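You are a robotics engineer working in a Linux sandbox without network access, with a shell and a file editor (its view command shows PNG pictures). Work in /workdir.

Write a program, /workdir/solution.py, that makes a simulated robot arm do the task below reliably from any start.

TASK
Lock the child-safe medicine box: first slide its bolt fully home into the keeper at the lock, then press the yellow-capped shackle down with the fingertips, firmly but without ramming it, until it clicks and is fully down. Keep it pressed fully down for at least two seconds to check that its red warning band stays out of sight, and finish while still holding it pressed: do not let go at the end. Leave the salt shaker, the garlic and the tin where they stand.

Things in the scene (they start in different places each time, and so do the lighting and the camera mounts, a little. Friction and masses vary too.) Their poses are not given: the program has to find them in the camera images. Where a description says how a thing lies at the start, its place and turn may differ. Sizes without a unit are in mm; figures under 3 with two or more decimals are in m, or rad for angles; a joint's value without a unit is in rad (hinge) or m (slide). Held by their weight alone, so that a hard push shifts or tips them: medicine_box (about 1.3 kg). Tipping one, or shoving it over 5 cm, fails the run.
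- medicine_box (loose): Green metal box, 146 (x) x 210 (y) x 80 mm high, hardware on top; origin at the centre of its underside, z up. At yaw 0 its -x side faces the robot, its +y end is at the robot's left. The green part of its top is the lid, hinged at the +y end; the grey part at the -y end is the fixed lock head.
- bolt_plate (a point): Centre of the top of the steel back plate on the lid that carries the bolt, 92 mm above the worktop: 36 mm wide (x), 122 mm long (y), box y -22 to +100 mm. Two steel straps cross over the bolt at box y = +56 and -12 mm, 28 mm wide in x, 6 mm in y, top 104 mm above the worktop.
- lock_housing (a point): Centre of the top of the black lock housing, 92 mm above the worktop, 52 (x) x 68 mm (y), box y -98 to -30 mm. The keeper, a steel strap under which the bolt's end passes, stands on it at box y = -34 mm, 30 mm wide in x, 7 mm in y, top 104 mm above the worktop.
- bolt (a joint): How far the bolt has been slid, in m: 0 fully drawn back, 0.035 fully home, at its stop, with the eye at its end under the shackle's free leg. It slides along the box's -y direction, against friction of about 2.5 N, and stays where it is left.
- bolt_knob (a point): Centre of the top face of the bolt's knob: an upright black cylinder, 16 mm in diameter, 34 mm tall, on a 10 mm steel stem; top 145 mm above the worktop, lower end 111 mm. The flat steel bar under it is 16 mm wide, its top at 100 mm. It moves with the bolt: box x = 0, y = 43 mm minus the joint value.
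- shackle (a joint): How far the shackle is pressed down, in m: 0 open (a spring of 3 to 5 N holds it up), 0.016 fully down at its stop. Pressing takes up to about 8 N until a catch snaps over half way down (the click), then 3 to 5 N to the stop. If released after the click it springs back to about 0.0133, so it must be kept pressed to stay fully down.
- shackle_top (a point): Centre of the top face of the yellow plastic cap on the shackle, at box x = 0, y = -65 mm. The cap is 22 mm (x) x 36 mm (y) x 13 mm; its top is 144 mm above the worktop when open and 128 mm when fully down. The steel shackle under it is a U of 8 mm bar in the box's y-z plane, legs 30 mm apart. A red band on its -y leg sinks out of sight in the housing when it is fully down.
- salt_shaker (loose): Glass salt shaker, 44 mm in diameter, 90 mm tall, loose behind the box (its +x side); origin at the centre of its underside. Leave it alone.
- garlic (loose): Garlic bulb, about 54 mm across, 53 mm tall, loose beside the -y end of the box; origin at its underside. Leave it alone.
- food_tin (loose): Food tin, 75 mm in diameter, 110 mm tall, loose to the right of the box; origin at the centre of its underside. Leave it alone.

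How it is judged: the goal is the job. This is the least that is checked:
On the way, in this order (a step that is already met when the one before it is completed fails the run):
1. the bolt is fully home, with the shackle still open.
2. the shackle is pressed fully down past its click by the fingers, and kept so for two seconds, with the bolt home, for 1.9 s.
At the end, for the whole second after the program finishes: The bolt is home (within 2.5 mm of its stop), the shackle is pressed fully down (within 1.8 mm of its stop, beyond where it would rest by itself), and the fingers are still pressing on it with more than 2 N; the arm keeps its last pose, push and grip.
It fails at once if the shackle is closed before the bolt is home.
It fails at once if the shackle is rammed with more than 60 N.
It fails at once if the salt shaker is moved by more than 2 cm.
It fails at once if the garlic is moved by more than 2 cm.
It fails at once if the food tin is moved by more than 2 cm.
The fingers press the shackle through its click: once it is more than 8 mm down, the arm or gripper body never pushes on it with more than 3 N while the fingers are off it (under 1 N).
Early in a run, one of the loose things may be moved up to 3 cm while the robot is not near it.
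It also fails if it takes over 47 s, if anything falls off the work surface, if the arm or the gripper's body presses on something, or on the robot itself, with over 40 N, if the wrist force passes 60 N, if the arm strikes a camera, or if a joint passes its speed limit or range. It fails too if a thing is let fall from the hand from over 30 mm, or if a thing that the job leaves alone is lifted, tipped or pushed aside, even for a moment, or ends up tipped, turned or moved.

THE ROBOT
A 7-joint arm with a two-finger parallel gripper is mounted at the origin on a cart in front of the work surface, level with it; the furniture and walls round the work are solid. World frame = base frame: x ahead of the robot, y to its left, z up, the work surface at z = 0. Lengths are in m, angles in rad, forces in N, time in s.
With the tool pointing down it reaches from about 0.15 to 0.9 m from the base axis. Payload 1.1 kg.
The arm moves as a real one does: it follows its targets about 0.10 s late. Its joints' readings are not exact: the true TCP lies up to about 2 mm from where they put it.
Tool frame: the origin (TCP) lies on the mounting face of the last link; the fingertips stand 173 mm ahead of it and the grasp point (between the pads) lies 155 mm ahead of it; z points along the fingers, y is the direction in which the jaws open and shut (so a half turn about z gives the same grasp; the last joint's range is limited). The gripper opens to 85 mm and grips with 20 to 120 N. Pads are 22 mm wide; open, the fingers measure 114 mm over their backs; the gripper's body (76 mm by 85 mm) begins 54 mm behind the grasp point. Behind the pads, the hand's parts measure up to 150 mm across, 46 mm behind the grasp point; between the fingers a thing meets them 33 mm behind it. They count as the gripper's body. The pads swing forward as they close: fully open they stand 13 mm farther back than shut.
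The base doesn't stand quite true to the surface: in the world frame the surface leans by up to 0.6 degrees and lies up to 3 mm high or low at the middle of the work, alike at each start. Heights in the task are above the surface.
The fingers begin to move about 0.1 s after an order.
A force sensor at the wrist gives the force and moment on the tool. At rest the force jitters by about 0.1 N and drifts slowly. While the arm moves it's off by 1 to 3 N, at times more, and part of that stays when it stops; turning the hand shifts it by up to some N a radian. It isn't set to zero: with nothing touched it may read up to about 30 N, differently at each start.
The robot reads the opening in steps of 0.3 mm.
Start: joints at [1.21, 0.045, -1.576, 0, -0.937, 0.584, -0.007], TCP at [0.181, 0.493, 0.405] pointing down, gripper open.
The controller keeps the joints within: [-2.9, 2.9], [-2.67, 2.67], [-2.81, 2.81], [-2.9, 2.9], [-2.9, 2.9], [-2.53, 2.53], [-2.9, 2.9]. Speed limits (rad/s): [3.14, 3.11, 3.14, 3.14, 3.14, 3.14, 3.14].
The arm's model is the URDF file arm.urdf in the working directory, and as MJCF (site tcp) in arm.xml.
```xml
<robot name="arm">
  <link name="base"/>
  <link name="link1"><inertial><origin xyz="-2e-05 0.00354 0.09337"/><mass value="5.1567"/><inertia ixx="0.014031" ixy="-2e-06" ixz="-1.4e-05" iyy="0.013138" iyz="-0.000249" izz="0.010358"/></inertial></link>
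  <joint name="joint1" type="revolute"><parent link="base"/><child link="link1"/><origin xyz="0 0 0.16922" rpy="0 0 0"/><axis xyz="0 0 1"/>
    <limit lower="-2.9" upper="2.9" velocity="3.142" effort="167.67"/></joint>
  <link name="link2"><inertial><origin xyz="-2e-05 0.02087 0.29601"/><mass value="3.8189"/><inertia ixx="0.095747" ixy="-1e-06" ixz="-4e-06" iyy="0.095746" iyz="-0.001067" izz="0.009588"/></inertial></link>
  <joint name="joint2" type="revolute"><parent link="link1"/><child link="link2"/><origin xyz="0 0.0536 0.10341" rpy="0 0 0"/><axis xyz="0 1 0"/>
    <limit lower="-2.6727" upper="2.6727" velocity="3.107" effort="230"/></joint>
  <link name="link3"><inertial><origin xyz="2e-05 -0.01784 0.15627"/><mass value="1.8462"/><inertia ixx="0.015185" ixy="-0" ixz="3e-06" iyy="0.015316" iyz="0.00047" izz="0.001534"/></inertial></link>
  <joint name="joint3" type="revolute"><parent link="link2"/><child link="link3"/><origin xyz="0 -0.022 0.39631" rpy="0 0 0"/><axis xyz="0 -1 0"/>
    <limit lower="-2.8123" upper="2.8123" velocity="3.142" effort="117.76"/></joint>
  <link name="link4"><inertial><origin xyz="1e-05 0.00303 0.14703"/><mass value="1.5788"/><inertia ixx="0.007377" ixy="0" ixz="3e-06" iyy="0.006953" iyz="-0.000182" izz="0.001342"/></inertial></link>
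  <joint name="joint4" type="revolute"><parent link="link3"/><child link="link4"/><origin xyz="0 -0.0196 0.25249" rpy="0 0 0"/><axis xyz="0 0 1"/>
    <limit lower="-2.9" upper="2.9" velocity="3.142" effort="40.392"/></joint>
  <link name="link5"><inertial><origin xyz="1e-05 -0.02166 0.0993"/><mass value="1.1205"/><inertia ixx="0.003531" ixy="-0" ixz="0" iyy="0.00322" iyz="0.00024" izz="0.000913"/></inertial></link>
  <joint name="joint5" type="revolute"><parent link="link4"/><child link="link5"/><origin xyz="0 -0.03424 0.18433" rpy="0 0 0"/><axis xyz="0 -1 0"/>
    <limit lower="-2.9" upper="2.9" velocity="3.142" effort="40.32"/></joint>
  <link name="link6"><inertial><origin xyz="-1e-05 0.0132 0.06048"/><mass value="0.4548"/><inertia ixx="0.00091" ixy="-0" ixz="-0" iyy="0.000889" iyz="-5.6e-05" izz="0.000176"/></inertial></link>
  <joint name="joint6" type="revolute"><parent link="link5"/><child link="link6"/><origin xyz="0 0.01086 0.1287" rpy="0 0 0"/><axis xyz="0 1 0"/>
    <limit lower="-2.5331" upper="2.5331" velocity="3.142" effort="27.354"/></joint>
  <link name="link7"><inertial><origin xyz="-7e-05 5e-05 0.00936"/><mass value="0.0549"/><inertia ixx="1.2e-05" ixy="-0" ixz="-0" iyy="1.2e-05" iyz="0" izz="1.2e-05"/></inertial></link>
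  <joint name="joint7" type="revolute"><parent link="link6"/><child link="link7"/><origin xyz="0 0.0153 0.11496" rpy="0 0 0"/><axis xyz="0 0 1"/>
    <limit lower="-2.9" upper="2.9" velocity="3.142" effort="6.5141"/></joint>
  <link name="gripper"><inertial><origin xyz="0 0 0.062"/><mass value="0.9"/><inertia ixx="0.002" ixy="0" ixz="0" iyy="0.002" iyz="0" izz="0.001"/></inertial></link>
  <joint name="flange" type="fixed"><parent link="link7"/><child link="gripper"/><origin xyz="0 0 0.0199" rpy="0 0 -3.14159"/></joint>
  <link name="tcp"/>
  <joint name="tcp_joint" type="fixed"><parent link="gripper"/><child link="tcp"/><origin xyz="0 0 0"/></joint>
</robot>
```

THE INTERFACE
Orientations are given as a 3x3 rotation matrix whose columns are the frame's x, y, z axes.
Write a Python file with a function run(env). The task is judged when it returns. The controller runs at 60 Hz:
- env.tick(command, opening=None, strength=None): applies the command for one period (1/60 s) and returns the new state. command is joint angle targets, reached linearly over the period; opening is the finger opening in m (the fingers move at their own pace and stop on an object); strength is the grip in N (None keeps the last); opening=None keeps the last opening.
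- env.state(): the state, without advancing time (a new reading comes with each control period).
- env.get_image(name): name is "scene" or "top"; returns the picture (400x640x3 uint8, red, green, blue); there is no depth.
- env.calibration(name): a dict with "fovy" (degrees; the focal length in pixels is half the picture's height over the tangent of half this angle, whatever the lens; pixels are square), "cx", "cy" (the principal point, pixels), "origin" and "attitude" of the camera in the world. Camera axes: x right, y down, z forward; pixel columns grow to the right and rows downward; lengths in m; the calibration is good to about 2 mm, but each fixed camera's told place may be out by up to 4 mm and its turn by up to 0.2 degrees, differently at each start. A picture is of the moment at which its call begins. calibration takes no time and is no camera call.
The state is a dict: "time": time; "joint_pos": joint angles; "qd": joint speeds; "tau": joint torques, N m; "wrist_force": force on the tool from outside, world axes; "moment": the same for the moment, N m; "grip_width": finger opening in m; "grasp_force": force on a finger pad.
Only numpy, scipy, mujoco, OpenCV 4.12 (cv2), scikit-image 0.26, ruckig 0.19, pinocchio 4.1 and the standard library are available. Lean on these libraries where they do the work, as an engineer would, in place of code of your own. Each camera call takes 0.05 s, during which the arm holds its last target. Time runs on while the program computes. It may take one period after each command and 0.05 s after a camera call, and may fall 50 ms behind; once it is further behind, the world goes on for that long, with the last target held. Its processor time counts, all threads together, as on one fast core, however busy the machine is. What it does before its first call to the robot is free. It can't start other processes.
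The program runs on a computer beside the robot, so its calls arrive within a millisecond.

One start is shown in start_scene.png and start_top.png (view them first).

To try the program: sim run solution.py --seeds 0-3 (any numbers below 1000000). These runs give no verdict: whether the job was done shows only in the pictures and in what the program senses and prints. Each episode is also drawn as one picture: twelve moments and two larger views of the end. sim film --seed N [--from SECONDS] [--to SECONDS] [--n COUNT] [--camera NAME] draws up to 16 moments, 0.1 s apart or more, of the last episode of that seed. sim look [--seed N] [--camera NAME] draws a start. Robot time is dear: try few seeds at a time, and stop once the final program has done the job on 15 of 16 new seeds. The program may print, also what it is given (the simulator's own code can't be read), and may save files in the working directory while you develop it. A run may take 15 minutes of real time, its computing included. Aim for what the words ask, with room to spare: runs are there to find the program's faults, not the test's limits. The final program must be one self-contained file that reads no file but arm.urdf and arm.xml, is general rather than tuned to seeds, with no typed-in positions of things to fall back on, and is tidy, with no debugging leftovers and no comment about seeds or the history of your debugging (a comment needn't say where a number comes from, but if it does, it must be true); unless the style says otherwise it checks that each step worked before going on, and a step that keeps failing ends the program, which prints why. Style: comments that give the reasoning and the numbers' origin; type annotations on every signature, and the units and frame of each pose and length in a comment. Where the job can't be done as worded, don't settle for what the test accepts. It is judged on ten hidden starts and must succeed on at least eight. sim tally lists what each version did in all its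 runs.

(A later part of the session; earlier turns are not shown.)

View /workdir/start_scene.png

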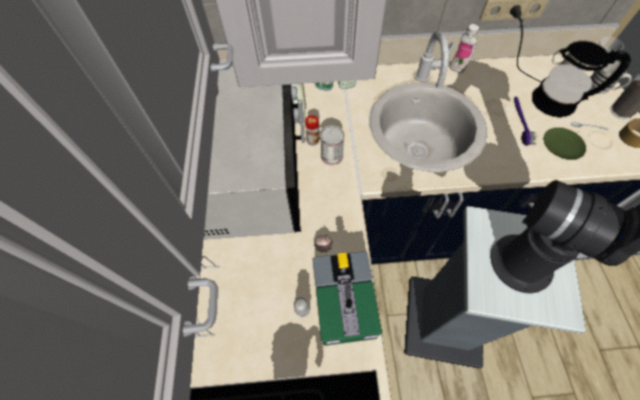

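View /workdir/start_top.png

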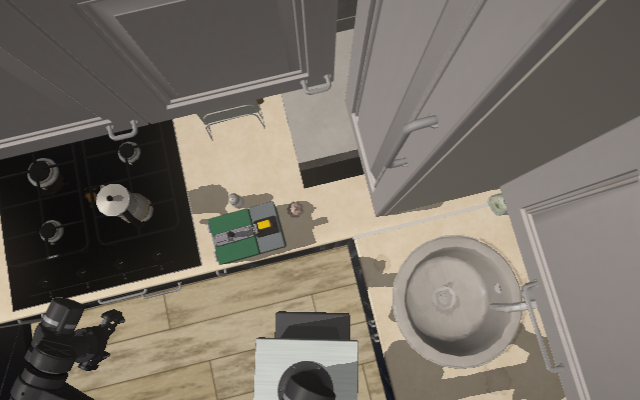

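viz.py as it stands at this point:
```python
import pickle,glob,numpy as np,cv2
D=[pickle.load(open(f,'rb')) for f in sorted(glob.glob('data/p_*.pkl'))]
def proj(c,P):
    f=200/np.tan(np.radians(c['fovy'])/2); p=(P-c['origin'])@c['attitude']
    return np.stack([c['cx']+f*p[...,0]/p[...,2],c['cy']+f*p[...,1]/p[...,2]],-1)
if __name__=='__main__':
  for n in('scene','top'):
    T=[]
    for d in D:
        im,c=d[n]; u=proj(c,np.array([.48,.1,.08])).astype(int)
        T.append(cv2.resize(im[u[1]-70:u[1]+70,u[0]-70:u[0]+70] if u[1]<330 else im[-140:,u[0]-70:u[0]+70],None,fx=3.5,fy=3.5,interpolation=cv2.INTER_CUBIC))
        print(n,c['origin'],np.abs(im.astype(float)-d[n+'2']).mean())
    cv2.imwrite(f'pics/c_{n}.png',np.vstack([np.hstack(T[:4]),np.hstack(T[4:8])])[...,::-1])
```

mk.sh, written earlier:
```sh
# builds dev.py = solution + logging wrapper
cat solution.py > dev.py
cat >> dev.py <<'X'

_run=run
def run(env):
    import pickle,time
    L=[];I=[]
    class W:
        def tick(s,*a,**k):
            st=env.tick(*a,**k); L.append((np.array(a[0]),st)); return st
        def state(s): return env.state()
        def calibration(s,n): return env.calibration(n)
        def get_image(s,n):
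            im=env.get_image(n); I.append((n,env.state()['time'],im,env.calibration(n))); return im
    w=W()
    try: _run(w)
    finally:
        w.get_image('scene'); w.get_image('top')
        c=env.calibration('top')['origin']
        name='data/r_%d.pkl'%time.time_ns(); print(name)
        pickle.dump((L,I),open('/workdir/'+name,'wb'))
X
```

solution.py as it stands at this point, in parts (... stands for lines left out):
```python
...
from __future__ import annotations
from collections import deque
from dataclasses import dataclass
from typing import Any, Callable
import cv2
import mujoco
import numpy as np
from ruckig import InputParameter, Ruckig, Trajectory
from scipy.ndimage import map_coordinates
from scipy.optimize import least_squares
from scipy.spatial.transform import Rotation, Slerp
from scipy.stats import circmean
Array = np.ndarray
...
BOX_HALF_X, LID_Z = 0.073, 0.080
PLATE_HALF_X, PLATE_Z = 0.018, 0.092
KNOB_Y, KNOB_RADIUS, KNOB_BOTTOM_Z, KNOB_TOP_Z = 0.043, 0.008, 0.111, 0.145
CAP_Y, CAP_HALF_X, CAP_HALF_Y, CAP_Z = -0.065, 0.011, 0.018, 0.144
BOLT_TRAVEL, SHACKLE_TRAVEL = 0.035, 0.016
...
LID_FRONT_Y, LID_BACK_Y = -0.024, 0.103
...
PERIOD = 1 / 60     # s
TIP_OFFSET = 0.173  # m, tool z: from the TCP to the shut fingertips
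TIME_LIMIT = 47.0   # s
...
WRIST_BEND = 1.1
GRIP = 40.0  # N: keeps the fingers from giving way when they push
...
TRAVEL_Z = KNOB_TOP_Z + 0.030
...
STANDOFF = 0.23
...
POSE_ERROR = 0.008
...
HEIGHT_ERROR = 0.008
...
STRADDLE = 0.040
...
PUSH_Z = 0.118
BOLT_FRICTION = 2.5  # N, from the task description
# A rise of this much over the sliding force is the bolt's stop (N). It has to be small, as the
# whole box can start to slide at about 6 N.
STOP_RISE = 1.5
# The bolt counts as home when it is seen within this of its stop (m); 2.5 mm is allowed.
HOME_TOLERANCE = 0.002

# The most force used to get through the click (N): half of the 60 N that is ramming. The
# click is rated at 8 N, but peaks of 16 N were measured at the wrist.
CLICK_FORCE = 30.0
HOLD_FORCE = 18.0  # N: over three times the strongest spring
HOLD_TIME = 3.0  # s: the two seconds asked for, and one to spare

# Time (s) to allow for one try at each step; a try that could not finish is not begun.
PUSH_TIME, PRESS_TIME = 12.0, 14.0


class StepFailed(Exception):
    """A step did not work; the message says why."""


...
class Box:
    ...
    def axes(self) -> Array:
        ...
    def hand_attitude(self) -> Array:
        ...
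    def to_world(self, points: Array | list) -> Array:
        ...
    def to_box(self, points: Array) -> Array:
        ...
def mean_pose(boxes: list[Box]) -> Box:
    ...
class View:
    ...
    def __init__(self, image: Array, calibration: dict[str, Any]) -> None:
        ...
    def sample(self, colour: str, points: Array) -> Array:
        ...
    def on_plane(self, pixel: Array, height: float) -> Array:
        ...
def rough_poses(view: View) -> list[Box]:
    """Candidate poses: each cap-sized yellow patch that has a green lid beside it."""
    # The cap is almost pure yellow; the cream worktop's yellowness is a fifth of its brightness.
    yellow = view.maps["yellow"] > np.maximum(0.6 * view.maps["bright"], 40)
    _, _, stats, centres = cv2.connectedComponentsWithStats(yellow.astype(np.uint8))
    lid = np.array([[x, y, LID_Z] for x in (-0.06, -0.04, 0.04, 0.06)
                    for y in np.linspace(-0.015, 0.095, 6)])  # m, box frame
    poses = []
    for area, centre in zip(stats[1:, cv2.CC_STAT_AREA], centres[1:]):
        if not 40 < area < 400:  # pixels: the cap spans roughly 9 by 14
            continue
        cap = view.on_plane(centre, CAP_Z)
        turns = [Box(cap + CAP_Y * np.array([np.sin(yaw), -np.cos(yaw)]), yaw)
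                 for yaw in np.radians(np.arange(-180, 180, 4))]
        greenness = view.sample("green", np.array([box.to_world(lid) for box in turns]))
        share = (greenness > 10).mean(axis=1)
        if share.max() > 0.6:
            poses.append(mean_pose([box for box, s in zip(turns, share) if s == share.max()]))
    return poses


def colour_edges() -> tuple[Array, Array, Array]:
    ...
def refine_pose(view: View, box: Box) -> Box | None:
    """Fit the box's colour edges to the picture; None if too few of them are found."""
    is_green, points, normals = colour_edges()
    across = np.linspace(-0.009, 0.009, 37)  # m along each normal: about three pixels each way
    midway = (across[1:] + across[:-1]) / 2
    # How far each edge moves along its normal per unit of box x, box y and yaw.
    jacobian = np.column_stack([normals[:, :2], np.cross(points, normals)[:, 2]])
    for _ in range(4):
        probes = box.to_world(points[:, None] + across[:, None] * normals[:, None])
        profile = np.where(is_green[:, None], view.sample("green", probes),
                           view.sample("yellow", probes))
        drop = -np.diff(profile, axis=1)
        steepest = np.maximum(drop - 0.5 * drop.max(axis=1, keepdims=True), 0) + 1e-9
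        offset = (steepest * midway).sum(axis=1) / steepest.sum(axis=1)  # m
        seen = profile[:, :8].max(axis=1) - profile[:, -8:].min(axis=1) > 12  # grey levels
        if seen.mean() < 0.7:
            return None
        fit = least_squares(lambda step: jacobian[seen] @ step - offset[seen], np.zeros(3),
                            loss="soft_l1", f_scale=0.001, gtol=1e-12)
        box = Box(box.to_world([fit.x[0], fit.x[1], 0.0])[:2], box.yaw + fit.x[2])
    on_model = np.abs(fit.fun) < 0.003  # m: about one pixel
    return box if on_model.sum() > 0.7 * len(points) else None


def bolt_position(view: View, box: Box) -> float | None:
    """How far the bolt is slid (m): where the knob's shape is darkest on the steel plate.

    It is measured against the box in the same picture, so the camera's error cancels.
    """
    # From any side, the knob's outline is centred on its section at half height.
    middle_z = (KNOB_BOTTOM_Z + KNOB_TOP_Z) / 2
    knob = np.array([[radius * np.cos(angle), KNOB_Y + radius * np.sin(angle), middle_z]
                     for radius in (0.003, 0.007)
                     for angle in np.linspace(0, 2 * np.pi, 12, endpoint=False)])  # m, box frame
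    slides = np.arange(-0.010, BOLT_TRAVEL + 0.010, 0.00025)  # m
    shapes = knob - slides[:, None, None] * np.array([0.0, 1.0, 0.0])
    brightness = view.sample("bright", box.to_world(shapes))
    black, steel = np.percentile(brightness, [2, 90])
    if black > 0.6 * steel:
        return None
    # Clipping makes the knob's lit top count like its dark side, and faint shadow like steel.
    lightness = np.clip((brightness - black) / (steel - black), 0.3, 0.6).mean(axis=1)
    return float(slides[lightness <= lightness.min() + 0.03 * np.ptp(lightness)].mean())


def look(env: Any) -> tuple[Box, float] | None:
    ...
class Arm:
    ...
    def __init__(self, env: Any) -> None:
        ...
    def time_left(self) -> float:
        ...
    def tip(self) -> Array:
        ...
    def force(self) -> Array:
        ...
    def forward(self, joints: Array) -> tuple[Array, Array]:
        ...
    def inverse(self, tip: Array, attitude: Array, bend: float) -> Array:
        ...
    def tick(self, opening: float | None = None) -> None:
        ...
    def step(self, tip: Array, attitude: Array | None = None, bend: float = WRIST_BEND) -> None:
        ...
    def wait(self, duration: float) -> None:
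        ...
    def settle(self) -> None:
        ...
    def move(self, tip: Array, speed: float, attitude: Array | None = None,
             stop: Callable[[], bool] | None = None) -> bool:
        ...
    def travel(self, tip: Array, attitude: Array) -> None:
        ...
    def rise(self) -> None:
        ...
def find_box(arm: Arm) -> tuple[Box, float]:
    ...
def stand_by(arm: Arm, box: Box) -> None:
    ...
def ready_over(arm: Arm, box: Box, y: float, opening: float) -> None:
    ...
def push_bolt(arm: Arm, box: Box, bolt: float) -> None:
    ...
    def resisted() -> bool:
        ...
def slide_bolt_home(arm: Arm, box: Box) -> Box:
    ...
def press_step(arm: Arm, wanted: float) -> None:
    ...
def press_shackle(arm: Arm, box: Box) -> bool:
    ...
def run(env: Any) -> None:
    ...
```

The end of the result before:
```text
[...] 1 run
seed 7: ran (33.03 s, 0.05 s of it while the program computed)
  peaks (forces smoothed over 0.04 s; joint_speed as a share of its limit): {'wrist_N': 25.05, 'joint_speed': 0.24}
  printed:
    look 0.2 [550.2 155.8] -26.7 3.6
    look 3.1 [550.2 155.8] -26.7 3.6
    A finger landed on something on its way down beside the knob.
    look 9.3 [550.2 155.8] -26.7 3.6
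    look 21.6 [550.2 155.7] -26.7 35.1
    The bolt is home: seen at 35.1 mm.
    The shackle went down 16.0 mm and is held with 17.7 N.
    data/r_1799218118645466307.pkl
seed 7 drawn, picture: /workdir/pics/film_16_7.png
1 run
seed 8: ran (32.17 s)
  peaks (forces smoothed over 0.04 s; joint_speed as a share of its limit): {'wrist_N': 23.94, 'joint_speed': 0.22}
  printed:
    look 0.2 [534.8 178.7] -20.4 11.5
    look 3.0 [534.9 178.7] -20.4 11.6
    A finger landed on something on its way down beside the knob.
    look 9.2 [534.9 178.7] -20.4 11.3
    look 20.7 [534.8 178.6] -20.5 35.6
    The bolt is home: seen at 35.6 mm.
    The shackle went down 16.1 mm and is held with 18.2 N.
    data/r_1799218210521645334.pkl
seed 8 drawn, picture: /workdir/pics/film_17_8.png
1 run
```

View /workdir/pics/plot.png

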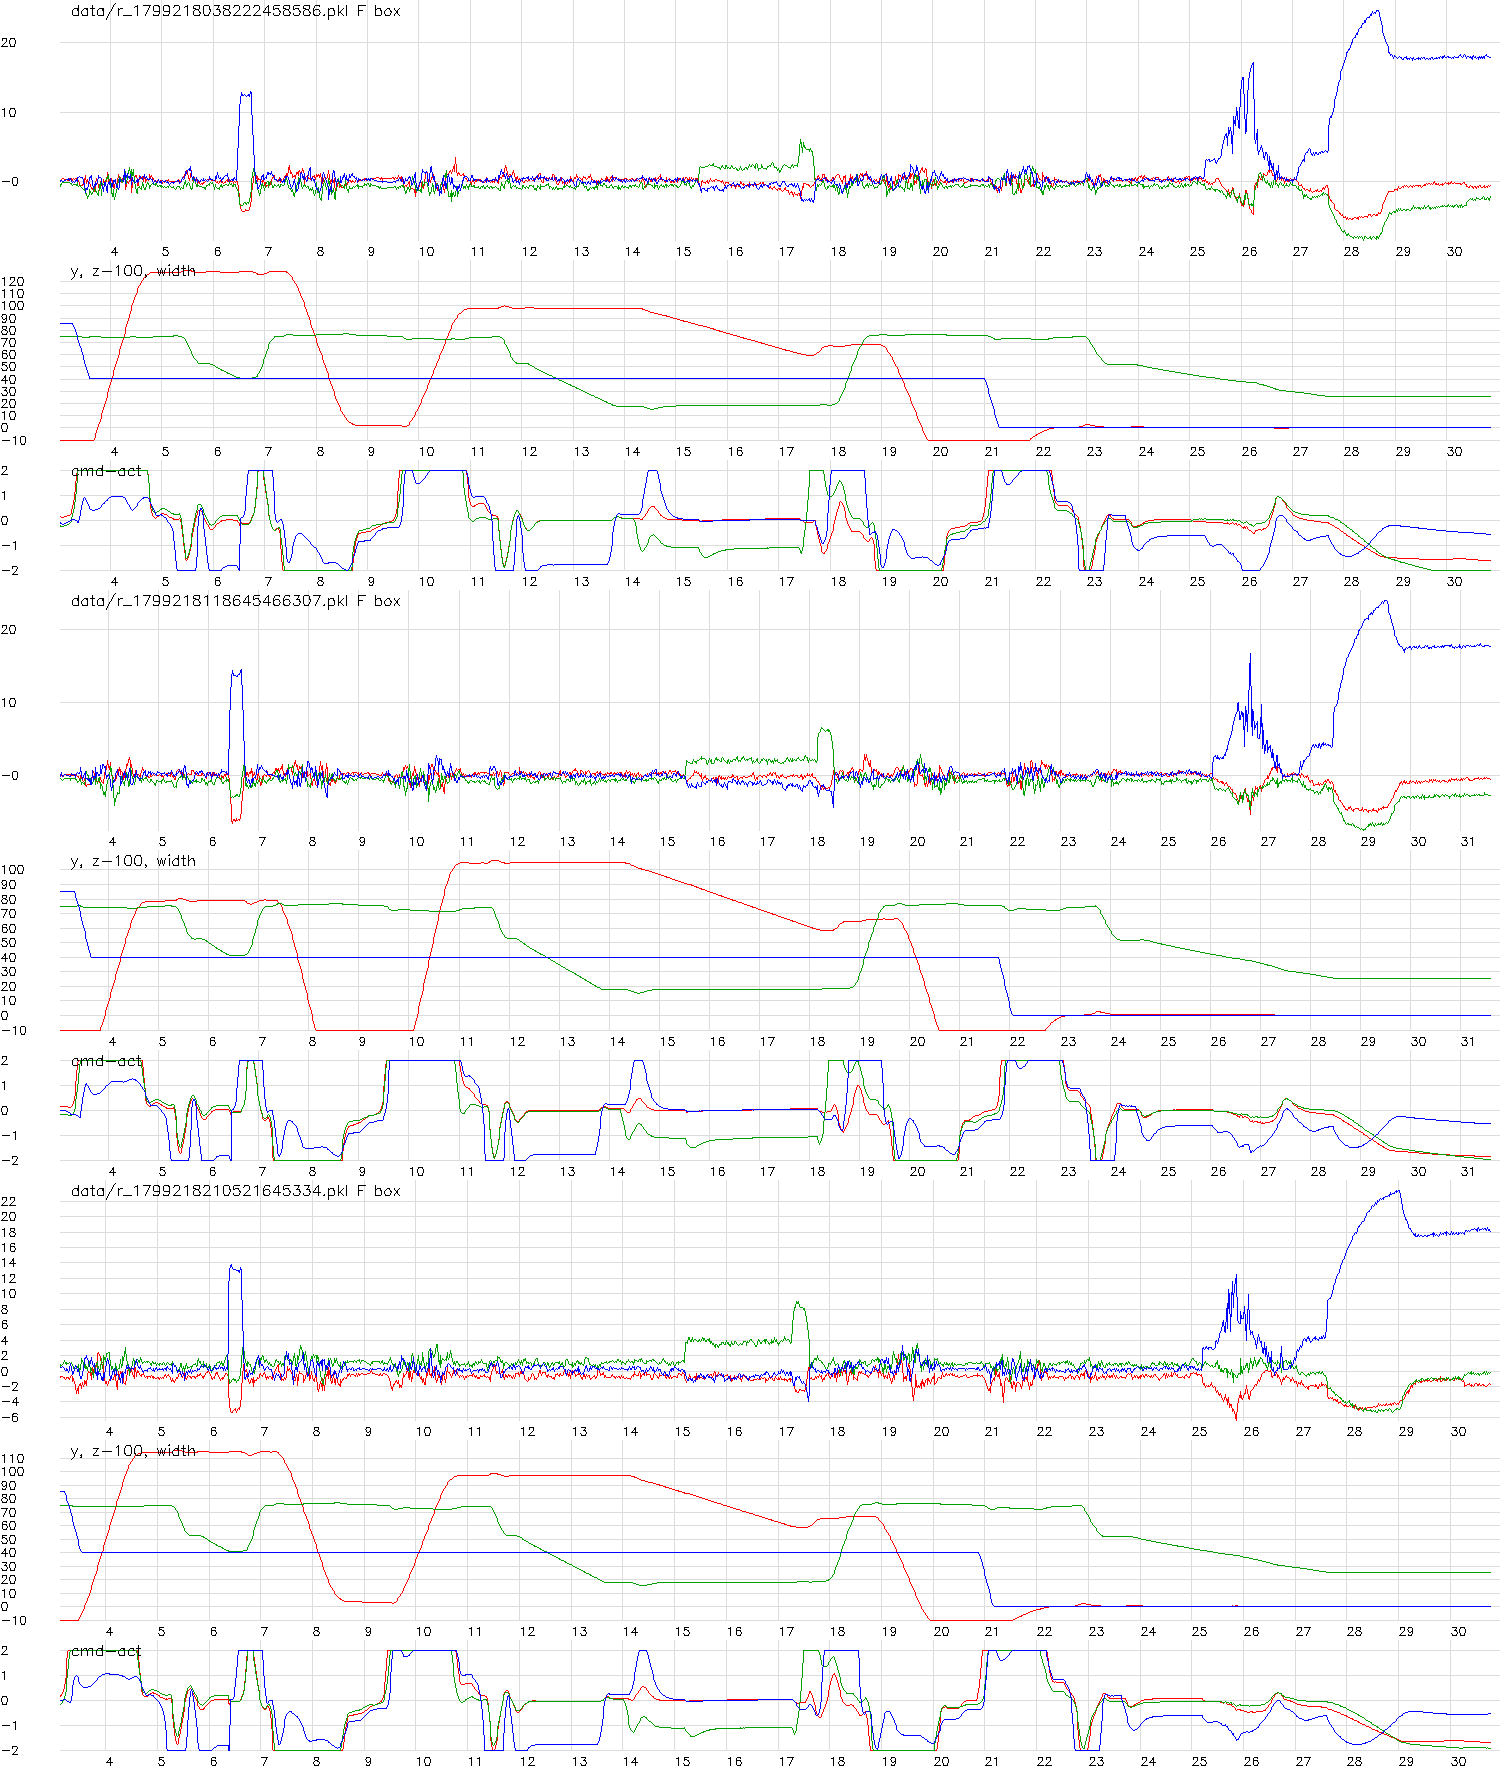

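```bash
cd /workdir; sed -i 's/peaks of 16 N were/peaks of 17 N were/' solution.py; sh mk.sh; cp dev.py inj_d.py; sed -n '/^_fb2/,$p' inj_a.py | sed 's/\[0,0.03,0\]/[0.024,0.008,0]/' >> inj_d.py; sim run inj_d.py --seeds 9
python3 - <<'E'
import glob,pickle,numpy as np
src=open('solution.py').read().replace("    return box if on_model","    G.append((seen.mean(),on_model.sum()/len(points)))\n    return box if on_model").replace("    if black > 0.6","    H.append(black/steel)\n    if black > 0.6").replace("        cap = view.on_plane","        A.append(area)\n        cap = view.on_plane").replace("        if share.max() > 0.6","        SH.append(share.max())\n        if share.max() > 0.6")
import types,sys; S=types.ModuleType('S'); sys.modules['S']=S; S.G=[];S.H=[];S.A=[];S.SH=[]; exec(src,S.__dict__)
for f in sorted(glob.glob('data/r_*')):
    for n,t,im,c in pickle.load(open(f,'rb'))[1][:-2]:
        v=S.View(im,c); S.bolt_position(v,S.refine_pose(v,S.rough_poses(v)[0]))
print(len(S.G),np.min(S.G,0),max(S.H),np.percentile(S.A,[0,5,95,100]),np.percentile(S.SH,[0,5]),len(S.A))
E
awk 'length>100' solution.py; sed -n '1,75p;215,470p' solution.py
```

```text
seed 9: ran (39.09 s, 0.07 s of it while the program computed)
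  peaks (forces smoothed over 0.04 s; joint_speed as a share of its limit): {'wrist_N': 25.29, 'joint_speed': 0.25}
  printed:
    look 0.2 [532.1  76.3] 3.1 8.6
    look 3.2 [532.1  76.3] 3.1 8.6
    The push ended without feeling the bolt's stop.
    look 15.7 [532.1  76.3] 3.1 8.5
    look 27.5 [532.2  76.3] 3.1 34.9
    The bolt is home: seen at 34.9 mm.
    The shackle went down 16.0 mm and is held with 17.6 N.
    data/r_1799218320926077801.pkl
seed 9 drawn, picture: /workdir/pics/film_18_9.png
1 run
136 [1.         0.94047619] 0.305308616642057 [ 85.  86. 165. 171.] [1. 1.] 136
        turn = Rotation.from_matrix([self.attitude, self.attitude if attitude is None else attitude])
            raise StepFailed(f"the bolt is still at {bolt * 1000:.1f} mm, so the shackle stays open")
"""Lock the medicine box: slide its bolt home, then press the shackle and keep it pressed.

Units are m, rad, N and s unless noted. The world frame is the robot's base frame. The box
frame has its origin at the centre of the box's underside, z up, and the lock at its -y end.

The hand points straight down and its jaws open along the bolt. They straddle the knob and
the rear pad pushes it: the knob is never gripped, so a sideways error in the measured pose
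cannot drag the box. The cameras then confirm that the bolt is home, and only after that do
the shut fingertips press the cap, under force control.
"""
from __future__ import annotations

from collections import deque
from dataclasses import dataclass
from typing import Any, Callable

import cv2
import mujoco
import numpy as np
from ruckig import InputParameter, Ruckig, Trajectory
from scipy.ndimage import map_coordinates
from scipy.optimize import least_squares
from scipy.spatial.transform import Rotation, Slerp
from scipy.stats import circmean

Array = np.ndarray

# The box, from the task description (m, box frame).
BOX_HALF_X, LID_Z = 0.073, 0.080
PLATE_HALF_X, PLATE_Z = 0.018, 0.092
KNOB_Y, KNOB_RADIUS, KNOB_BOTTOM_Z, KNOB_TOP_Z = 0.043, 0.008, 0.111, 0.145
CAP_Y, CAP_HALF_X, CAP_HALF_Y, CAP_Z = -0.065, 0.011, 0.018, 0.144
BOLT_TRAVEL, SHACKLE_TRAVEL = 0.035, 0.016
# The two ends of the lid's green top (m, box y), measured in the pictures.
LID_FRONT_Y, LID_BACK_Y = -0.024, 0.103

# The robot, from its description.
PERIOD = 1 / 60     # s
TIP_OFFSET = 0.173  # m, tool z: from the TCP to the shut fingertips
TIME_LIMIT = 47.0   # s

# Joint 6 is held here (rad). That lays the wrist back, low and clear of the wall cabinets,
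# and leaves six joints for the six freedoms of the hand.
WRIST_BEND = 1.1
GRIP = 40.0  # N: keeps the fingers from giving way when they push
# Fingertip height for travel (m, world z): 30 mm above the knob, the tallest thing nearby.
TRAVEL_Z = KNOB_TOP_Z + 0.030
# The hand waits this far short of the box (m, world x), out of both cameras' lines of sight.
STANDOFF = 0.23
# Bound on where the box seems to be against where the fingers find it (m). Each camera may be
# out by 4 mm and 0.2 degrees; averaging the two leaves about 6 mm, and the arm adds 2 mm.
POSE_ERROR = 0.008
# The same for heights (m): the worktop's level and lean, the arm's readings, and 2 mm to spare.
HEIGHT_ERROR = 0.008

# Jaw opening round the knob (m): 12 mm free on either side on the way down, and with the
# bolt home the front finger (14.5 mm thick) is still 8 mm short of the cap.
STRADDLE = 0.040
# Commanded fingertip height for the push (m, world z): 14 mm above the straps, and the pad
# covers most of the knob.
PUSH_Z = 0.118
BOLT_FRICTION = 2.5  # N, from the task description
# A rise of this much over the sliding force is the bolt's stop (N). It has to be small, as the
# whole box can start to slide at about 6 N.
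STOP_RISE = 1.5
# The bolt counts as home when it is seen within this of its stop (m); 2.5 mm is allowed.
HOME_TOLERANCE = 0.002

# The most force used to get through the click (N): half of the 60 N that is ramming. The
# click is rated at 8 N, but peaks of 17 N were measured at the wrist.
CLICK_FORCE = 30.0
HOLD_FORCE = 18.0  # N: over three times the strongest spring
HOLD_TIME = 3.0  # s: the two seconds asked for, and one to spare

# Time (s) to allow for one try at each step; a try that could not finish is not begun.

    It is measured against the box in the same picture, so the camera's error cancels.
    """
    # From any side, the knob's outline is centred on its section at half height.
    middle_z = (KNOB_BOTTOM_Z + KNOB_TOP_Z) / 2
    knob = np.array([[radius * np.cos(angle), KNOB_Y + radius * np.sin(angle), middle_z]
                     for radius in (0.003, 0.007)
                     for angle in np.linspace(0, 2 * np.pi, 12, endpoint=False)])  # m, box frame
    slides = np.arange(-0.010, BOLT_TRAVEL + 0.010, 0.00025)  # m
    shapes = knob - slides[:, None, None] * np.array([0.0, 1.0, 0.0])
    brightness = view.sample("bright", box.to_world(shapes))
    black, steel = np.percentile(brightness, [2, 90])
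    if black > 0.6 * steel:
        return None
    # Clipping makes the knob's lit top count like its dark side, and faint shadow like steel.
    lightness = np.clip((brightness - black) / (steel - black), 0.3, 0.6).mean(axis=1)
    return float(slides[lightness <= lightness.min() + 0.03 * np.ptp(lightness)].mean())


def look(env: Any) -> tuple[Box, float] | None:
    """The box's pose and the bolt's position (m), averaged over the cameras that see them."""
    boxes, bolts = [], []
    for view in [View(env.get_image(name), env.calibration(name)) for name in ("scene", "top")]:
        for rough in rough_poses(view):
            box = refine_pose(view, rough)
            bolt = None if box is None else bolt_position(view, box)
            if bolt is not None:
                boxes.append(box)
                bolts.append(bolt)
                break
    # Cameras that disagree by more than their errors allow have caught the box on the move.
    if not boxes or np.linalg.norm(boxes[0].xy - boxes[-1].xy) > 2 * POSE_ERROR:
        return None
    return mean_pose(boxes), float(np.mean(bolts))


# ------------------------------------------------------------------------------------ motion

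class Arm:
    """Steers the point between the shut fingertips, called the tip, and reads the wrist force."""

    def __init__(self, env: Any) -> None:
        self.env = env
        self.model = mujoco.MjModel.from_xml_path("arm.xml")
        self.data = mujoco.MjData(self.model)
        self.site = self.model.site("tcp").id
        self.state = env.state()
        self.joints = np.array(self.state["joint_pos"])  # rad, as last commanded
        # The commanded tip (m) and tool axes, world frame.
        self.target, self.attitude = self.forward(self.joints)
        # Wrist forces (N, world axes): the last 0.1 s of readings, and the reading when free.
        self.readings = deque([self.state["wrist_force"]], maxlen=6)
        self.force_zero = np.array(self.state["wrist_force"])

    @property
    def time_left(self) -> float:
        """Time (s) until the task's limit."""
        return TIME_LIMIT - self.state["time"]

    @property
    def tip(self) -> Array:
        """Where the joints' readings put the tip (m, world frame)."""
        return self.forward(self.state["joint_pos"])[0]

    @property
    def force(self) -> Array:
        """The force on the hand (N, world axes), zeroed and averaged over 0.1 s."""
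        return np.mean(self.readings, axis=0) - self.force_zero

    def forward(self, joints: Array) -> tuple[Array, Array]:
        """The tip (m) and the tool axes, world frame, for joint angles (rad)."""
        self.data.qpos[:] = joints
        mujoco.mj_kinematics(self.model, self.data)
        attitude = self.data.site_xmat[self.site].reshape(3, 3).copy()
        return self.data.site_xpos[self.site] + TIP_OFFSET * attitude[:, 2], attitude

    def inverse(self, tip: Array, attitude: Array, bend: float) -> Array:
        """Joint angles (rad) for a tip (m) and tool axes, world frame, with joint 6 at bend."""
        joints = self.joints.copy()
        joints[5] = bend
        free = [0, 1, 2, 3, 4, 6]
        jacobian = np.zeros((6, 7))
        for _ in range(20):
            now_tip, now_attitude = self.forward(joints)
            error = np.append(tip - now_tip,
                              Rotation.from_matrix(attitude @ now_attitude.T).as_rotvec())
            if np.abs(error).max() < 1e-6:
                break
            mujoco.mj_comPos(self.model, self.data)
            mujoco.mj_jac(self.model, self.data, jacobian[:3], jacobian[3:], now_tip,
                          self.model.site_bodyid[self.site])
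            joints[free] += np.linalg.solve(jacobian[:, free], error)
        low, high = self.model.jnt_range.T
        too_fast = np.abs(joints - self.joints).max() > 2.5 * PERIOD  # the limit is 3.1 rad/s
        if np.abs(error).max() > 1e-4 or too_fast or np.any((joints < low) | (joints > high)):
            raise StepFailed(f"the arm cannot reach {tip.round(3)} m")
        return joints

    def tick(self, opening: float | None = None) -> None:
        """Send the joint targets, and a new jaw opening (m) if given, for one period."""
        self.state = self.env.tick(self.joints, opening, GRIP)
        self.readings.append(self.state["wrist_force"])

    def step(self, tip: Array, attitude: Array | None = None, bend: float = WRIST_BEND) -> None:
        """Command a tip (m) and tool axes, world frame, for one period."""
        attitude = self.attitude if attitude is None else attitude
        self.joints = self.inverse(tip, attitude, bend)
        self.target, self.attitude = tip, attitude
        self.tick()

    def wait(self, duration: float) -> None:
        """Hold the commanded pose for a duration (s)."""
        for _ in range(round(duration / PERIOD)):
            self.tick()

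    def settle(self) -> None:
        """Let the arm catch up with its target, then zero the force; nothing may be touched."""
        self.wait(0.35)
        self.force_zero = np.mean(self.readings, axis=0)

    def move(self, tip: Array, speed: float, attitude: Array | None = None,
             stop: Callable[[], bool] | None = None) -> bool:
        """Go straight to a tip (m) and tool axes, world frame, at up to speed (m/s).

        Returns False if stop() cut the move short.
        """
        start, start_bend = self.target, self.joints[5]
        turn = Rotation.from_matrix([self.attitude, self.attitude if attitude is None else attitude])
        slerp = Slerp([0, 1], turn)
        # Turning counts as distance, 0.25 m to the radian, so one profile paces both.
        length = max(np.linalg.norm(tip - start), 0.25 * (turn[1] * turn[0].inv()).magnitude(),
                     0.25 * abs(WRIST_BEND - start_bend), 1e-4)
        limits, profile = InputParameter(1), Trajectory(1)
        limits.current_position, limits.target_position = [0.0], [length]
        limits.max_velocity, limits.max_acceleration, limits.max_jerk = [speed], [0.6], [4.0]
        Ruckig(1).calculate(limits, profile)
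        for time in np.arange(PERIOD, profile.duration + PERIOD, PERIOD):
            share = np.clip(profile.at_time(min(time, profile.duration))[0][0] / length, 0, 1)
            self.step(start + share * (tip - start), slerp(share).as_matrix(),
                      start_bend + share * (WRIST_BEND - start_bend))
            if stop is not None and stop():
                return False
        return True

    def travel(self, tip: Array, attitude: Array) -> None:
        """Move through free space to a tip (m) and tool axes, world frame, then settle."""
        # 20 N is well above the sensor's error in motion and half of what fails the task.
        if not self.move(tip, 0.25, attitude, lambda: np.linalg.norm(self.force) > 20):
            raise StepFailed("the hand met something on its way")
        self.settle()

    def rise(self) -> None:
        """Lift the tip straight up to the travel height."""
        self.move(np.append(self.target[:2], TRAVEL_Z), 0.10)


# -------------------------------------------------------------------------------------- task

def find_box(arm: Arm) -> tuple[Box, float]:
    """Look until two looks running agree; returns the box's pose and the bolt's position (m)."""
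    before = None
    for _ in range(10):
        now = look(arm.env)
        if now and before and np.linalg.norm(now[0].xy - before[0].xy) < 0.002:
            return mean_pose([before[0], now[0]]), (before[1] + now[1]) / 2
        before = now
        arm.wait(0.1)
    raise StepFailed("the cameras do not show the box standing still")


def stand_by(arm: Arm, box: Box) -> None:
    """Wait beside the box, on the robot's side, where both cameras can see all of it."""
    arm.travel(np.array([box.xy[0] - STANDOFF, box.xy[1], TRAVEL_Z]), box.hand_attitude)


def ready_over(arm: Arm, box: Box, y: float, opening: float) -> None:
    """Bring the hand above the point at box y (m) on the bolt's line, its jaws at opening (m)."""
    arm.tick(opening)
    arm.travel(box.to_world([0, y, TRAVEL_Z]), box.hand_attitude)
    if abs(arm.state["grip_width"] - opening) > 0.003:
        raise StepFailed(f"the jaws did not go to {opening * 1000:.0f} mm")


def push_bolt(arm: Arm, box: Box, bolt: float) -> None:
    """Straddle the knob, now slid by bolt (m), push it to its stop and lift the hand clear."""
    knob_y = KNOB_Y - bolt  # m, box frame
    ready_over(arm, box, knob_y, STRADDLE)
    arm.move(box.to_world([0, knob_y, KNOB_TOP_Z + HEIGHT_ERROR]), 0.08)
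    # Slowly: should a finger land on the knob, the arm goes on for its 0.1 s of lag.
    if not arm.move(box.to_world([0, knob_y, PUSH_Z]), 0.02, stop=lambda: arm.force[2] > 4):
        print("A finger landed on something on its way down beside the knob.")
        arm.step(arm.tip)  # drop the target's lead at once
        arm.rise()
        return
    arm.settle()

    backwards = box.axes[:, 1]  # world frame: the way the knob pushes back on the hand
    # Where the tip should be (m, box y) when the rear pad has brought the bolt home.
    home_y = KNOB_Y - BOLT_TRAVEL + KNOB_RADIUS - STRADDLE / 2
    sliding = deque([BOLT_FRICTION], maxlen=30)  # N: the last 0.5 s before the stop can come

    def resisted() -> bool:
        """Whether the push has met more than the bolt's friction."""
        force = arm.force @ backwards
        if box.to_box(arm.tip)[1] > home_y + POSE_ERROR:
            sliding.append(force)
            return force > 2.2 * BOLT_FRICTION  # too soon for the stop: something is in the way
        return force > max(np.median(sliding), BOLT_FRICTION) + STOP_RISE

    # At 12 mm/s, smoothing and lag carry the push only a millimetre or two past the stop.
    if arm.move(box.to_world([0, home_y - 1.5 * POSE_ERROR, PUSH_Z]), 0.012, stop=resisted):
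        print("The push ended without feeling the bolt's stop.")
    # Back off before rising, or the pad would rub the knob and could draw the bolt back.
    arm.move(arm.target + 0.009 * backwards, 0.05)
    arm.rise()


def slide_bolt_home(arm: Arm, box: Box) -> Box:
    """Push the bolt until the cameras show it home; returns the box's pose after that."""
    pushed = False
    while True:
        # Always a fresh look from close by, as the box may have been moved since the last one.
        stand_by(arm, box)
        box, bolt = find_box(arm)
        if pushed and bolt > BOLT_TRAVEL - HOME_TOLERANCE:
            print(f"The bolt is home: seen at {bolt * 1000:.1f} mm.")
            return box
        if arm.time_left < PUSH_TIME + PRESS_TIME:
            raise StepFailed(f"the bolt is still at {bolt * 1000:.1f} mm, so the shackle stays open")
        push_bolt(arm, box, bolt)
        pushed = True


def press_step(arm: Arm, wanted: float) -> None:
    """One period of force control: bear down towards the wanted force (N), give way sideways."""
    force = arm.force
    # Against the stop the arm is a spring of about 9 N/mm (measured), so 0.4 mm/s per N
    # settles in about 0.3 s, slowly enough for its lag.
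    down = np.clip(0.0004 * (wanted - force[2]), -0.007, 0.007)  # m/s
    # The arm flexes sideways under load and would drag the cap; beyond 1 N of that, yield.
    drag = force[:2] - np.clip(force[:2], -1.0, 1.0)  # N, world x and y
    sideways = np.clip(0.0003 * drag, -0.002, 0.002)  # m/s
    arm.step(arm.target + PERIOD * np.append(sideways, -down))


def press_shackle(arm: Arm, box: Box) -> bool:
    """Press the cap through its click and hold it on its stop; False if the fingers miss it."""
    ready_over(arm, box, CAP_Y, 0.0)
    arm.move(box.to_world([0, CAP_Y, CAP_Z + HEIGHT_ERROR]), 0.05)
    arm.settle()

    touch_z = None  # m, world z of the tip when it met the cap
    depth = 0.0     # m pressed since then
    held = 0.0      # s on the stop without a break
    while held < HOLD_TIME:
        if arm.tip[2] < CAP_Z - SHACKLE_TRAVEL - HEIGHT_ERROR:
```

View /workdir/pics/film_18_9.png

```bash
cd /workdir; for s in $(seq 200 247); do echo $s $(sim look --seed $s --camera top); done > looks.txt; python3 - <<'E'
import cv2,numpy as np,solution as S
from viz import D
c=dict(D[0]['top'][1]); c['origin']=np.mean([d['top'][1]['origin'] for d in D],0); c['attitude']=np.mean([d['top'][1]['attitude'] for d in D],0)
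R=[]
for l in open('looks.txt'):
    w=l.split(); im=cv2.imread(w[-1])[...,::-1]; v=S.View(im,c); r=S.rough_poses(v); b=S.refine_pose(v,r[0]) if r else None
    if b is None: print(w[0],'none',len(r)); continue
    R.append([int(w[0]),*(b.xy*1e3),np.degrees(b.yaw)])
R=np.array(R); print(R[np.argsort(R[:,2])].round().astype(int).tolist()); print(R.min(0),R.max(0))
E
```

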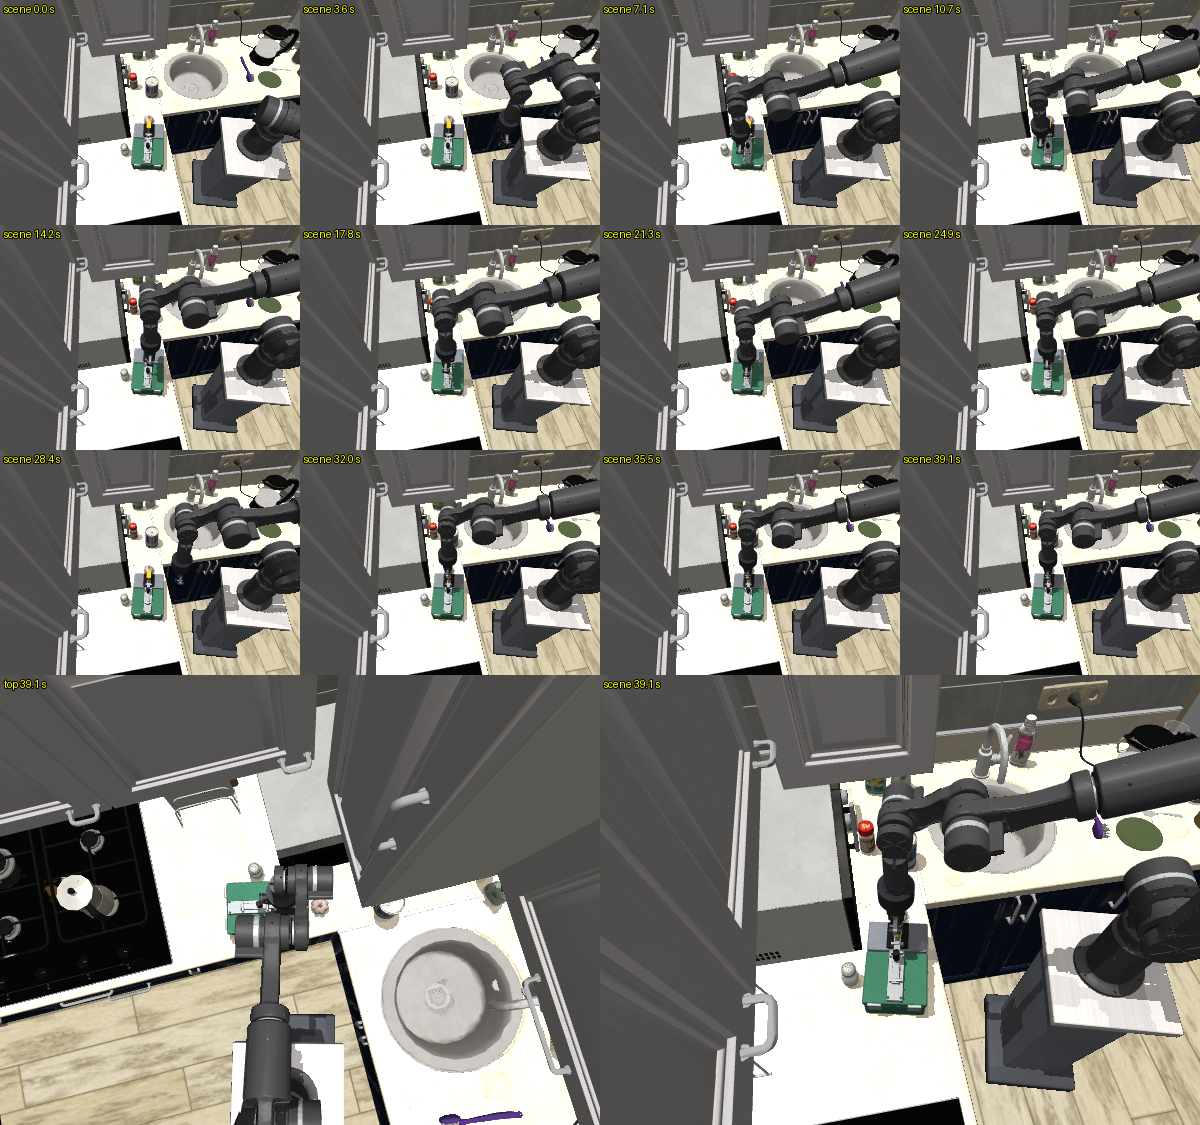

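```text
[[244, 513, 67, 10], [203, 536, 89, -1], [206, 499, 101, 4], [233, 512, 113, -3], [213, 550, 116, -25], [243, 517, 120, -4], [214, 495, 122, 5], [207, 551, 123, -26], [221, 531, 125, -10], [216, 564, 125, -27], [211, 547, 126, -26], [228, 556, 138, -28], [205, 555, 141, -38], [222, 528, 141, -16], [223, 528, 142, -13], [237, 534, 142, 5], [202, 497, 144, 19], [208, 541, 144, 6], [210, 540, 146, -15], [229, 533, 152, -14], [242, 531, 154, -22], [245, 510, 160, -4], [247, 534, 161, 2], [240, 517, 163, 8], [246, 474, 164, 7], [220, 498, 166, 20], [217, 584, 167, 7], [236, 468, 175, 20], [232, 511, 176, -14], [200, 513, 177, -3], [204, 543, 177, -41], [239, 533, 178, -29], [231, 537, 181, -34], [212, 535, 182, 0], [225, 517, 183, -17], [241, 513, 186, 12], [218, 496, 188, 26], [227, 512, 190, 9], [226, 539, 190, -3], [230, 538, 195, -37], [224, 471, 197, 0], [234, 506, 208, 5], [238, 528, 210, -21], [215, 596, 211, -45], [219, 508, 215, 28], [209, 494, 216, -42], [201, 514, 223, -25], [235, 490, 234, -2]]
[200.         468.06121014  66.58258912 -44.78461029] [247.         595.91417716 233.85726385  28.30478193]
```

```bash
cd /workdir; python3 - <<'E'
s=open('solution.py').read()
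s=s.replace('''        turn = Rotation.from_matrix([self.attitude, self.attitude if attitude is None else attitude])
''','''        attitude = self.attitude if attitude is None else attitude
        turn = Rotation.from_matrix([self.attitude, attitude])
''').replace('the bolt is still at {bolt * 1000:.1f} mm, so the shackle stays open','the bolt is at {bolt * 1000:.1f} mm, so the shackle stays open')
s=s.replace('''TIME_LIMIT = 47.0   # s
''','''
TIME_LIMIT = 47.0  # s, from the task description
''').replace("PUSH_TIME, PRESS_TIME = 12.0, 14.0","PUSH_TIME, PRESS_TIME = 13.0, 13.0")
open('solution.py','w').write(s)
E
for s in 244 215 217 219; do sim run solution.py --seeds $s; done
```

```text
seed 244: ran (26.6 s)
  peaks (forces smoothed over 0.04 s; joint_speed as a share of its limit): {'wrist_N': 24.99, 'joint_speed': 0.26}
  printed:
    The bolt is home: seen at 34.4 mm.
    The shackle went down 16.1 mm and is held with 17.7 N.
seed 244 drawn, picture: /workdir/pics/film_19_244.png
1 run
seed 215: ran (26.65 s)
  peaks (forces smoothed over 0.04 s; joint_speed as a share of its limit): {'wrist_N': 25.68, 'joint_speed': 0.22}
  printed:
    The bolt is home: seen at 35.8 mm.
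    The shackle went down 16.1 mm and is held with 17.6 N.
seed 215 drawn, picture: /workdir/pics/film_20_215.png
1 run
seed 217: ran (26.77 s)
  peaks (forces smoothed over 0.04 s; joint_speed as a share of its limit): {'wrist_N': 26.0, 'joint_speed': 0.22}
  printed:
    The bolt is home: seen at 35.9 mm.
    The shackle went down 16.1 mm and is held with 17.6 N.
seed 217 drawn, picture: /workdir/pics/film_21_217.png
1 run
seed 219: ran (26.55 s)
  peaks (forces smoothed over 0.04 s; joint_speed as a share of its limit): {'wrist_N': 25.43, 'joint_speed': 0.22}
  printed:
    The bolt is home: seen at 34.3 mm.
    The shackle went down 16.0 mm and is held with 17.7 N.
seed 219 drawn, picture: /workdir/pics/film_22_219.png
1 run
```

```bash
cd /workdir; sim run solution.py --seeds 1000-1005 | grep -v drawn; sim run solution.py --seeds 1006-1011| grep -v drawn; sim tally; ls pics | grep film
```

View /workdir/pics/film_19_244.png

```text
seed 1000: ran (25.98 s)
  peaks (forces smoothed over 0.04 s; joint_speed as a share of its limit): {'wrist_N': 26.3, 'joint_speed': 0.22}
  printed:
    The bolt is home: seen at 35.1 mm.
    The shackle went down 16.1 mm and is held with 17.7 N.
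seed 1001: ran (25.92 s)
  peaks (forces smoothed over 0.04 s; joint_speed as a share of its limit): {'wrist_N': 24.85, 'joint_speed': 0.24}
  printed:
    The bolt is home: seen at 33.8 mm.
    The shackle went down 16.0 mm and is held with 17.7 N.
seed 1002: ran (26.43 s)
  peaks (forces smoothed over 0.04 s; joint_speed as a share of its limit): {'wrist_N': 25.56, 'joint_speed': 0.24}
  printed:
    The bolt is home: seen at 35.9 mm.
    The shackle went down 16.0 mm and is held with 17.7 N.
seed 1003: ran (26.15 s)
  peaks (forces smoothed over 0.04 s; joint_speed as a share of its limit): {'wrist_N': 25.5, 'joint_speed': 0.25}
  printed:
    The bolt is home: seen at 35.5 mm.
    The shackle went down 16.0 mm and is held with 17.7 N.
seed 1004: ran (26.27 s)
  peaks (forces smoothed over 0.04 s; joint_speed as a share of its limit): {'wrist_N': 25.64, 'joint_speed': 0.24}
  printed:
    The bolt is home: seen at 34.0 mm.
    The shackle went down 16.1 mm and is held with 17.6 N.
seed 1005: ran (25.38 s)
  peaks (forces smoothed over 0.04 s; joint_speed as a share of its limit): {'wrist_N': 25.67, 'joint_speed': 0.22}
  printed:
    The bolt is home: seen at 35.2 mm.
    The shackle went down 16.2 mm and is held with 17.8 N.
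6 run
seed 1006: ran (26.22 s)
  peaks (forces smoothed over 0.04 s; joint_speed as a share of its limit): {'wrist_N': 26.05, 'joint_speed': 0.22}
  printed:
    The bolt is home: seen at 35.2 mm.
    The shackle went down 16.1 mm and is held with 17.8 N.
seed 1007: ran (26.25 s)
  peaks (forces smoothed over 0.04 s; joint_speed as a share of its limit): {'wrist_N': 23.92, 'joint_speed': 0.23}
  printed:
    The bolt is home: seen at 33.7 mm.
    The shackle went down 16.1 mm and is held with 17.9 N.
seed 1008: ran (25.45 s)
  peaks (forces smoothed over 0.04 s; joint_speed as a share of its limit): {'wrist_N': 26.15, 'joint_speed': 0.22}
  printed:
    The bolt is home: seen at 35.1 mm.
    The shackle went down 16.1 mm and is held with 17.7 N.
seed 1009: ran (25.93 s)
  peaks (forces smoothed over 0.04 s; joint_speed as a share of its limit): {'wrist_N': 25.86, 'joint_speed': 0.22}
  printed:
    The bolt is home: seen at 35.1 mm.
    The shackle went down 16.1 mm and is held with 17.6 N.
seed 1010: ran (25.9 s)
  peaks (forces smoothed over 0.04 s; joint_speed as a share of its limit): {'wrist_N': 25.78, 'joint_speed': 0.24}
  printed:
    The bolt is home: seen at 35.0 mm.
    The shackle went down 16.0 mm and is held with 17.7 N.
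seed 1011: ran (26.75 s)
  peaks (forces smoothed over 0.04 s; joint_speed as a share of its limit): {'wrist_N': 25.39, 'joint_speed': 0.21}
  printed:
    The bolt is home: seen at 34.8 mm.
    The shackle went down 16.1 mm and is held with 17.7 N.
6 run
version 1, probe.py: 8 runs, on seeds 0-7; peak wrist force 0 N, highest fall 0 mm, largest shift of a thing to be left alone 1 mm
version 2, dev.py: 2 runs, on seeds 0-1; peak wrist force 18 N, highest fall 0 mm, largest shift of a thing to be left alone 1 mm
version 3, dev.py: 4 runs, on seeds 2-5; peak wrist force 28 N, highest fall 0 mm, largest shift of a thing to be left alone 1 mm
version 4, inj_a.py: 1 runs, on seeds 6; peak wrist force 26 N, highest fall 0 mm, largest shift of a thing to be left alone 1 mm
version 5, inj_b.py: 1 runs, on seeds 7; peak wrist force 25 N, highest fall 0 mm, largest shift of a thing to be left alone 1 mm
version 6, inj_c.py: 1 runs, on seeds 8; peak wrist force 24 N, highest fall 0 mm, largest shift of a thing to be left alone 1 mm
version 7, inj_d.py: 1 runs, on seeds 9; peak wrist force 25 N, highest fall 0 mm, largest shift of a thing to be left alone 1 mm
version 8, solution.py as it stands: 16 runs, on seeds 215,217,219,244,1000-1011; peak wrist force 26 N, highest fall 0 mm, largest shift of a thing to be left alone 1 mm
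film_10_0.png
film_10_1.png
film_14_2.png
film_14_3.png
film_14_4.png
film_14_5.png
film_15_6.png
film_16_7.png
film_17_8.png
film_18_9.png
film_19_244.png
film_20_215.png
film_21_217.png
film_22_219.png
film_28_1000.png
film_28_1001.png
film_28_1002.png
film_28_1003.png
film_28_1004.png
film_28_1005.png
film_34_1006.png
film_34_1007.png
film_34_1008.png
film_34_1009.png
film_34_1010.png
film_34_1011.png
```

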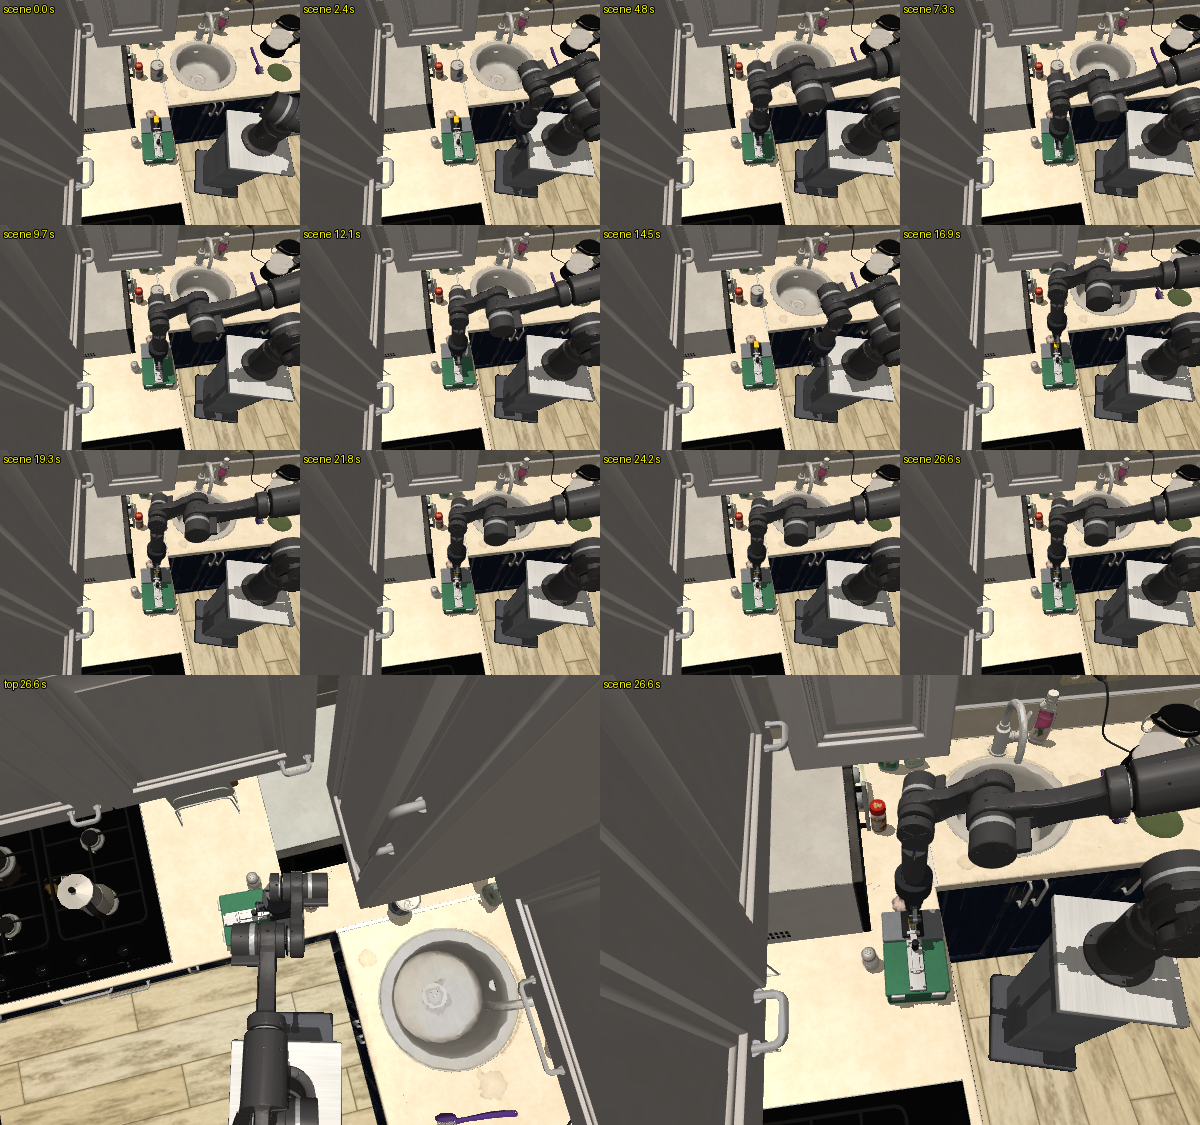

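```bash
cd /workdir; rm -rf an.py an2.py dev.py edit.py edit2.py inj_?.py looks.txt mk.sh plot.py probe.py tri.py vis.py viz.py data __pycache__; ls
```

```text
arm.urdf
arm.xml
pics
solution.py
start_scene.png
start_top.png
```

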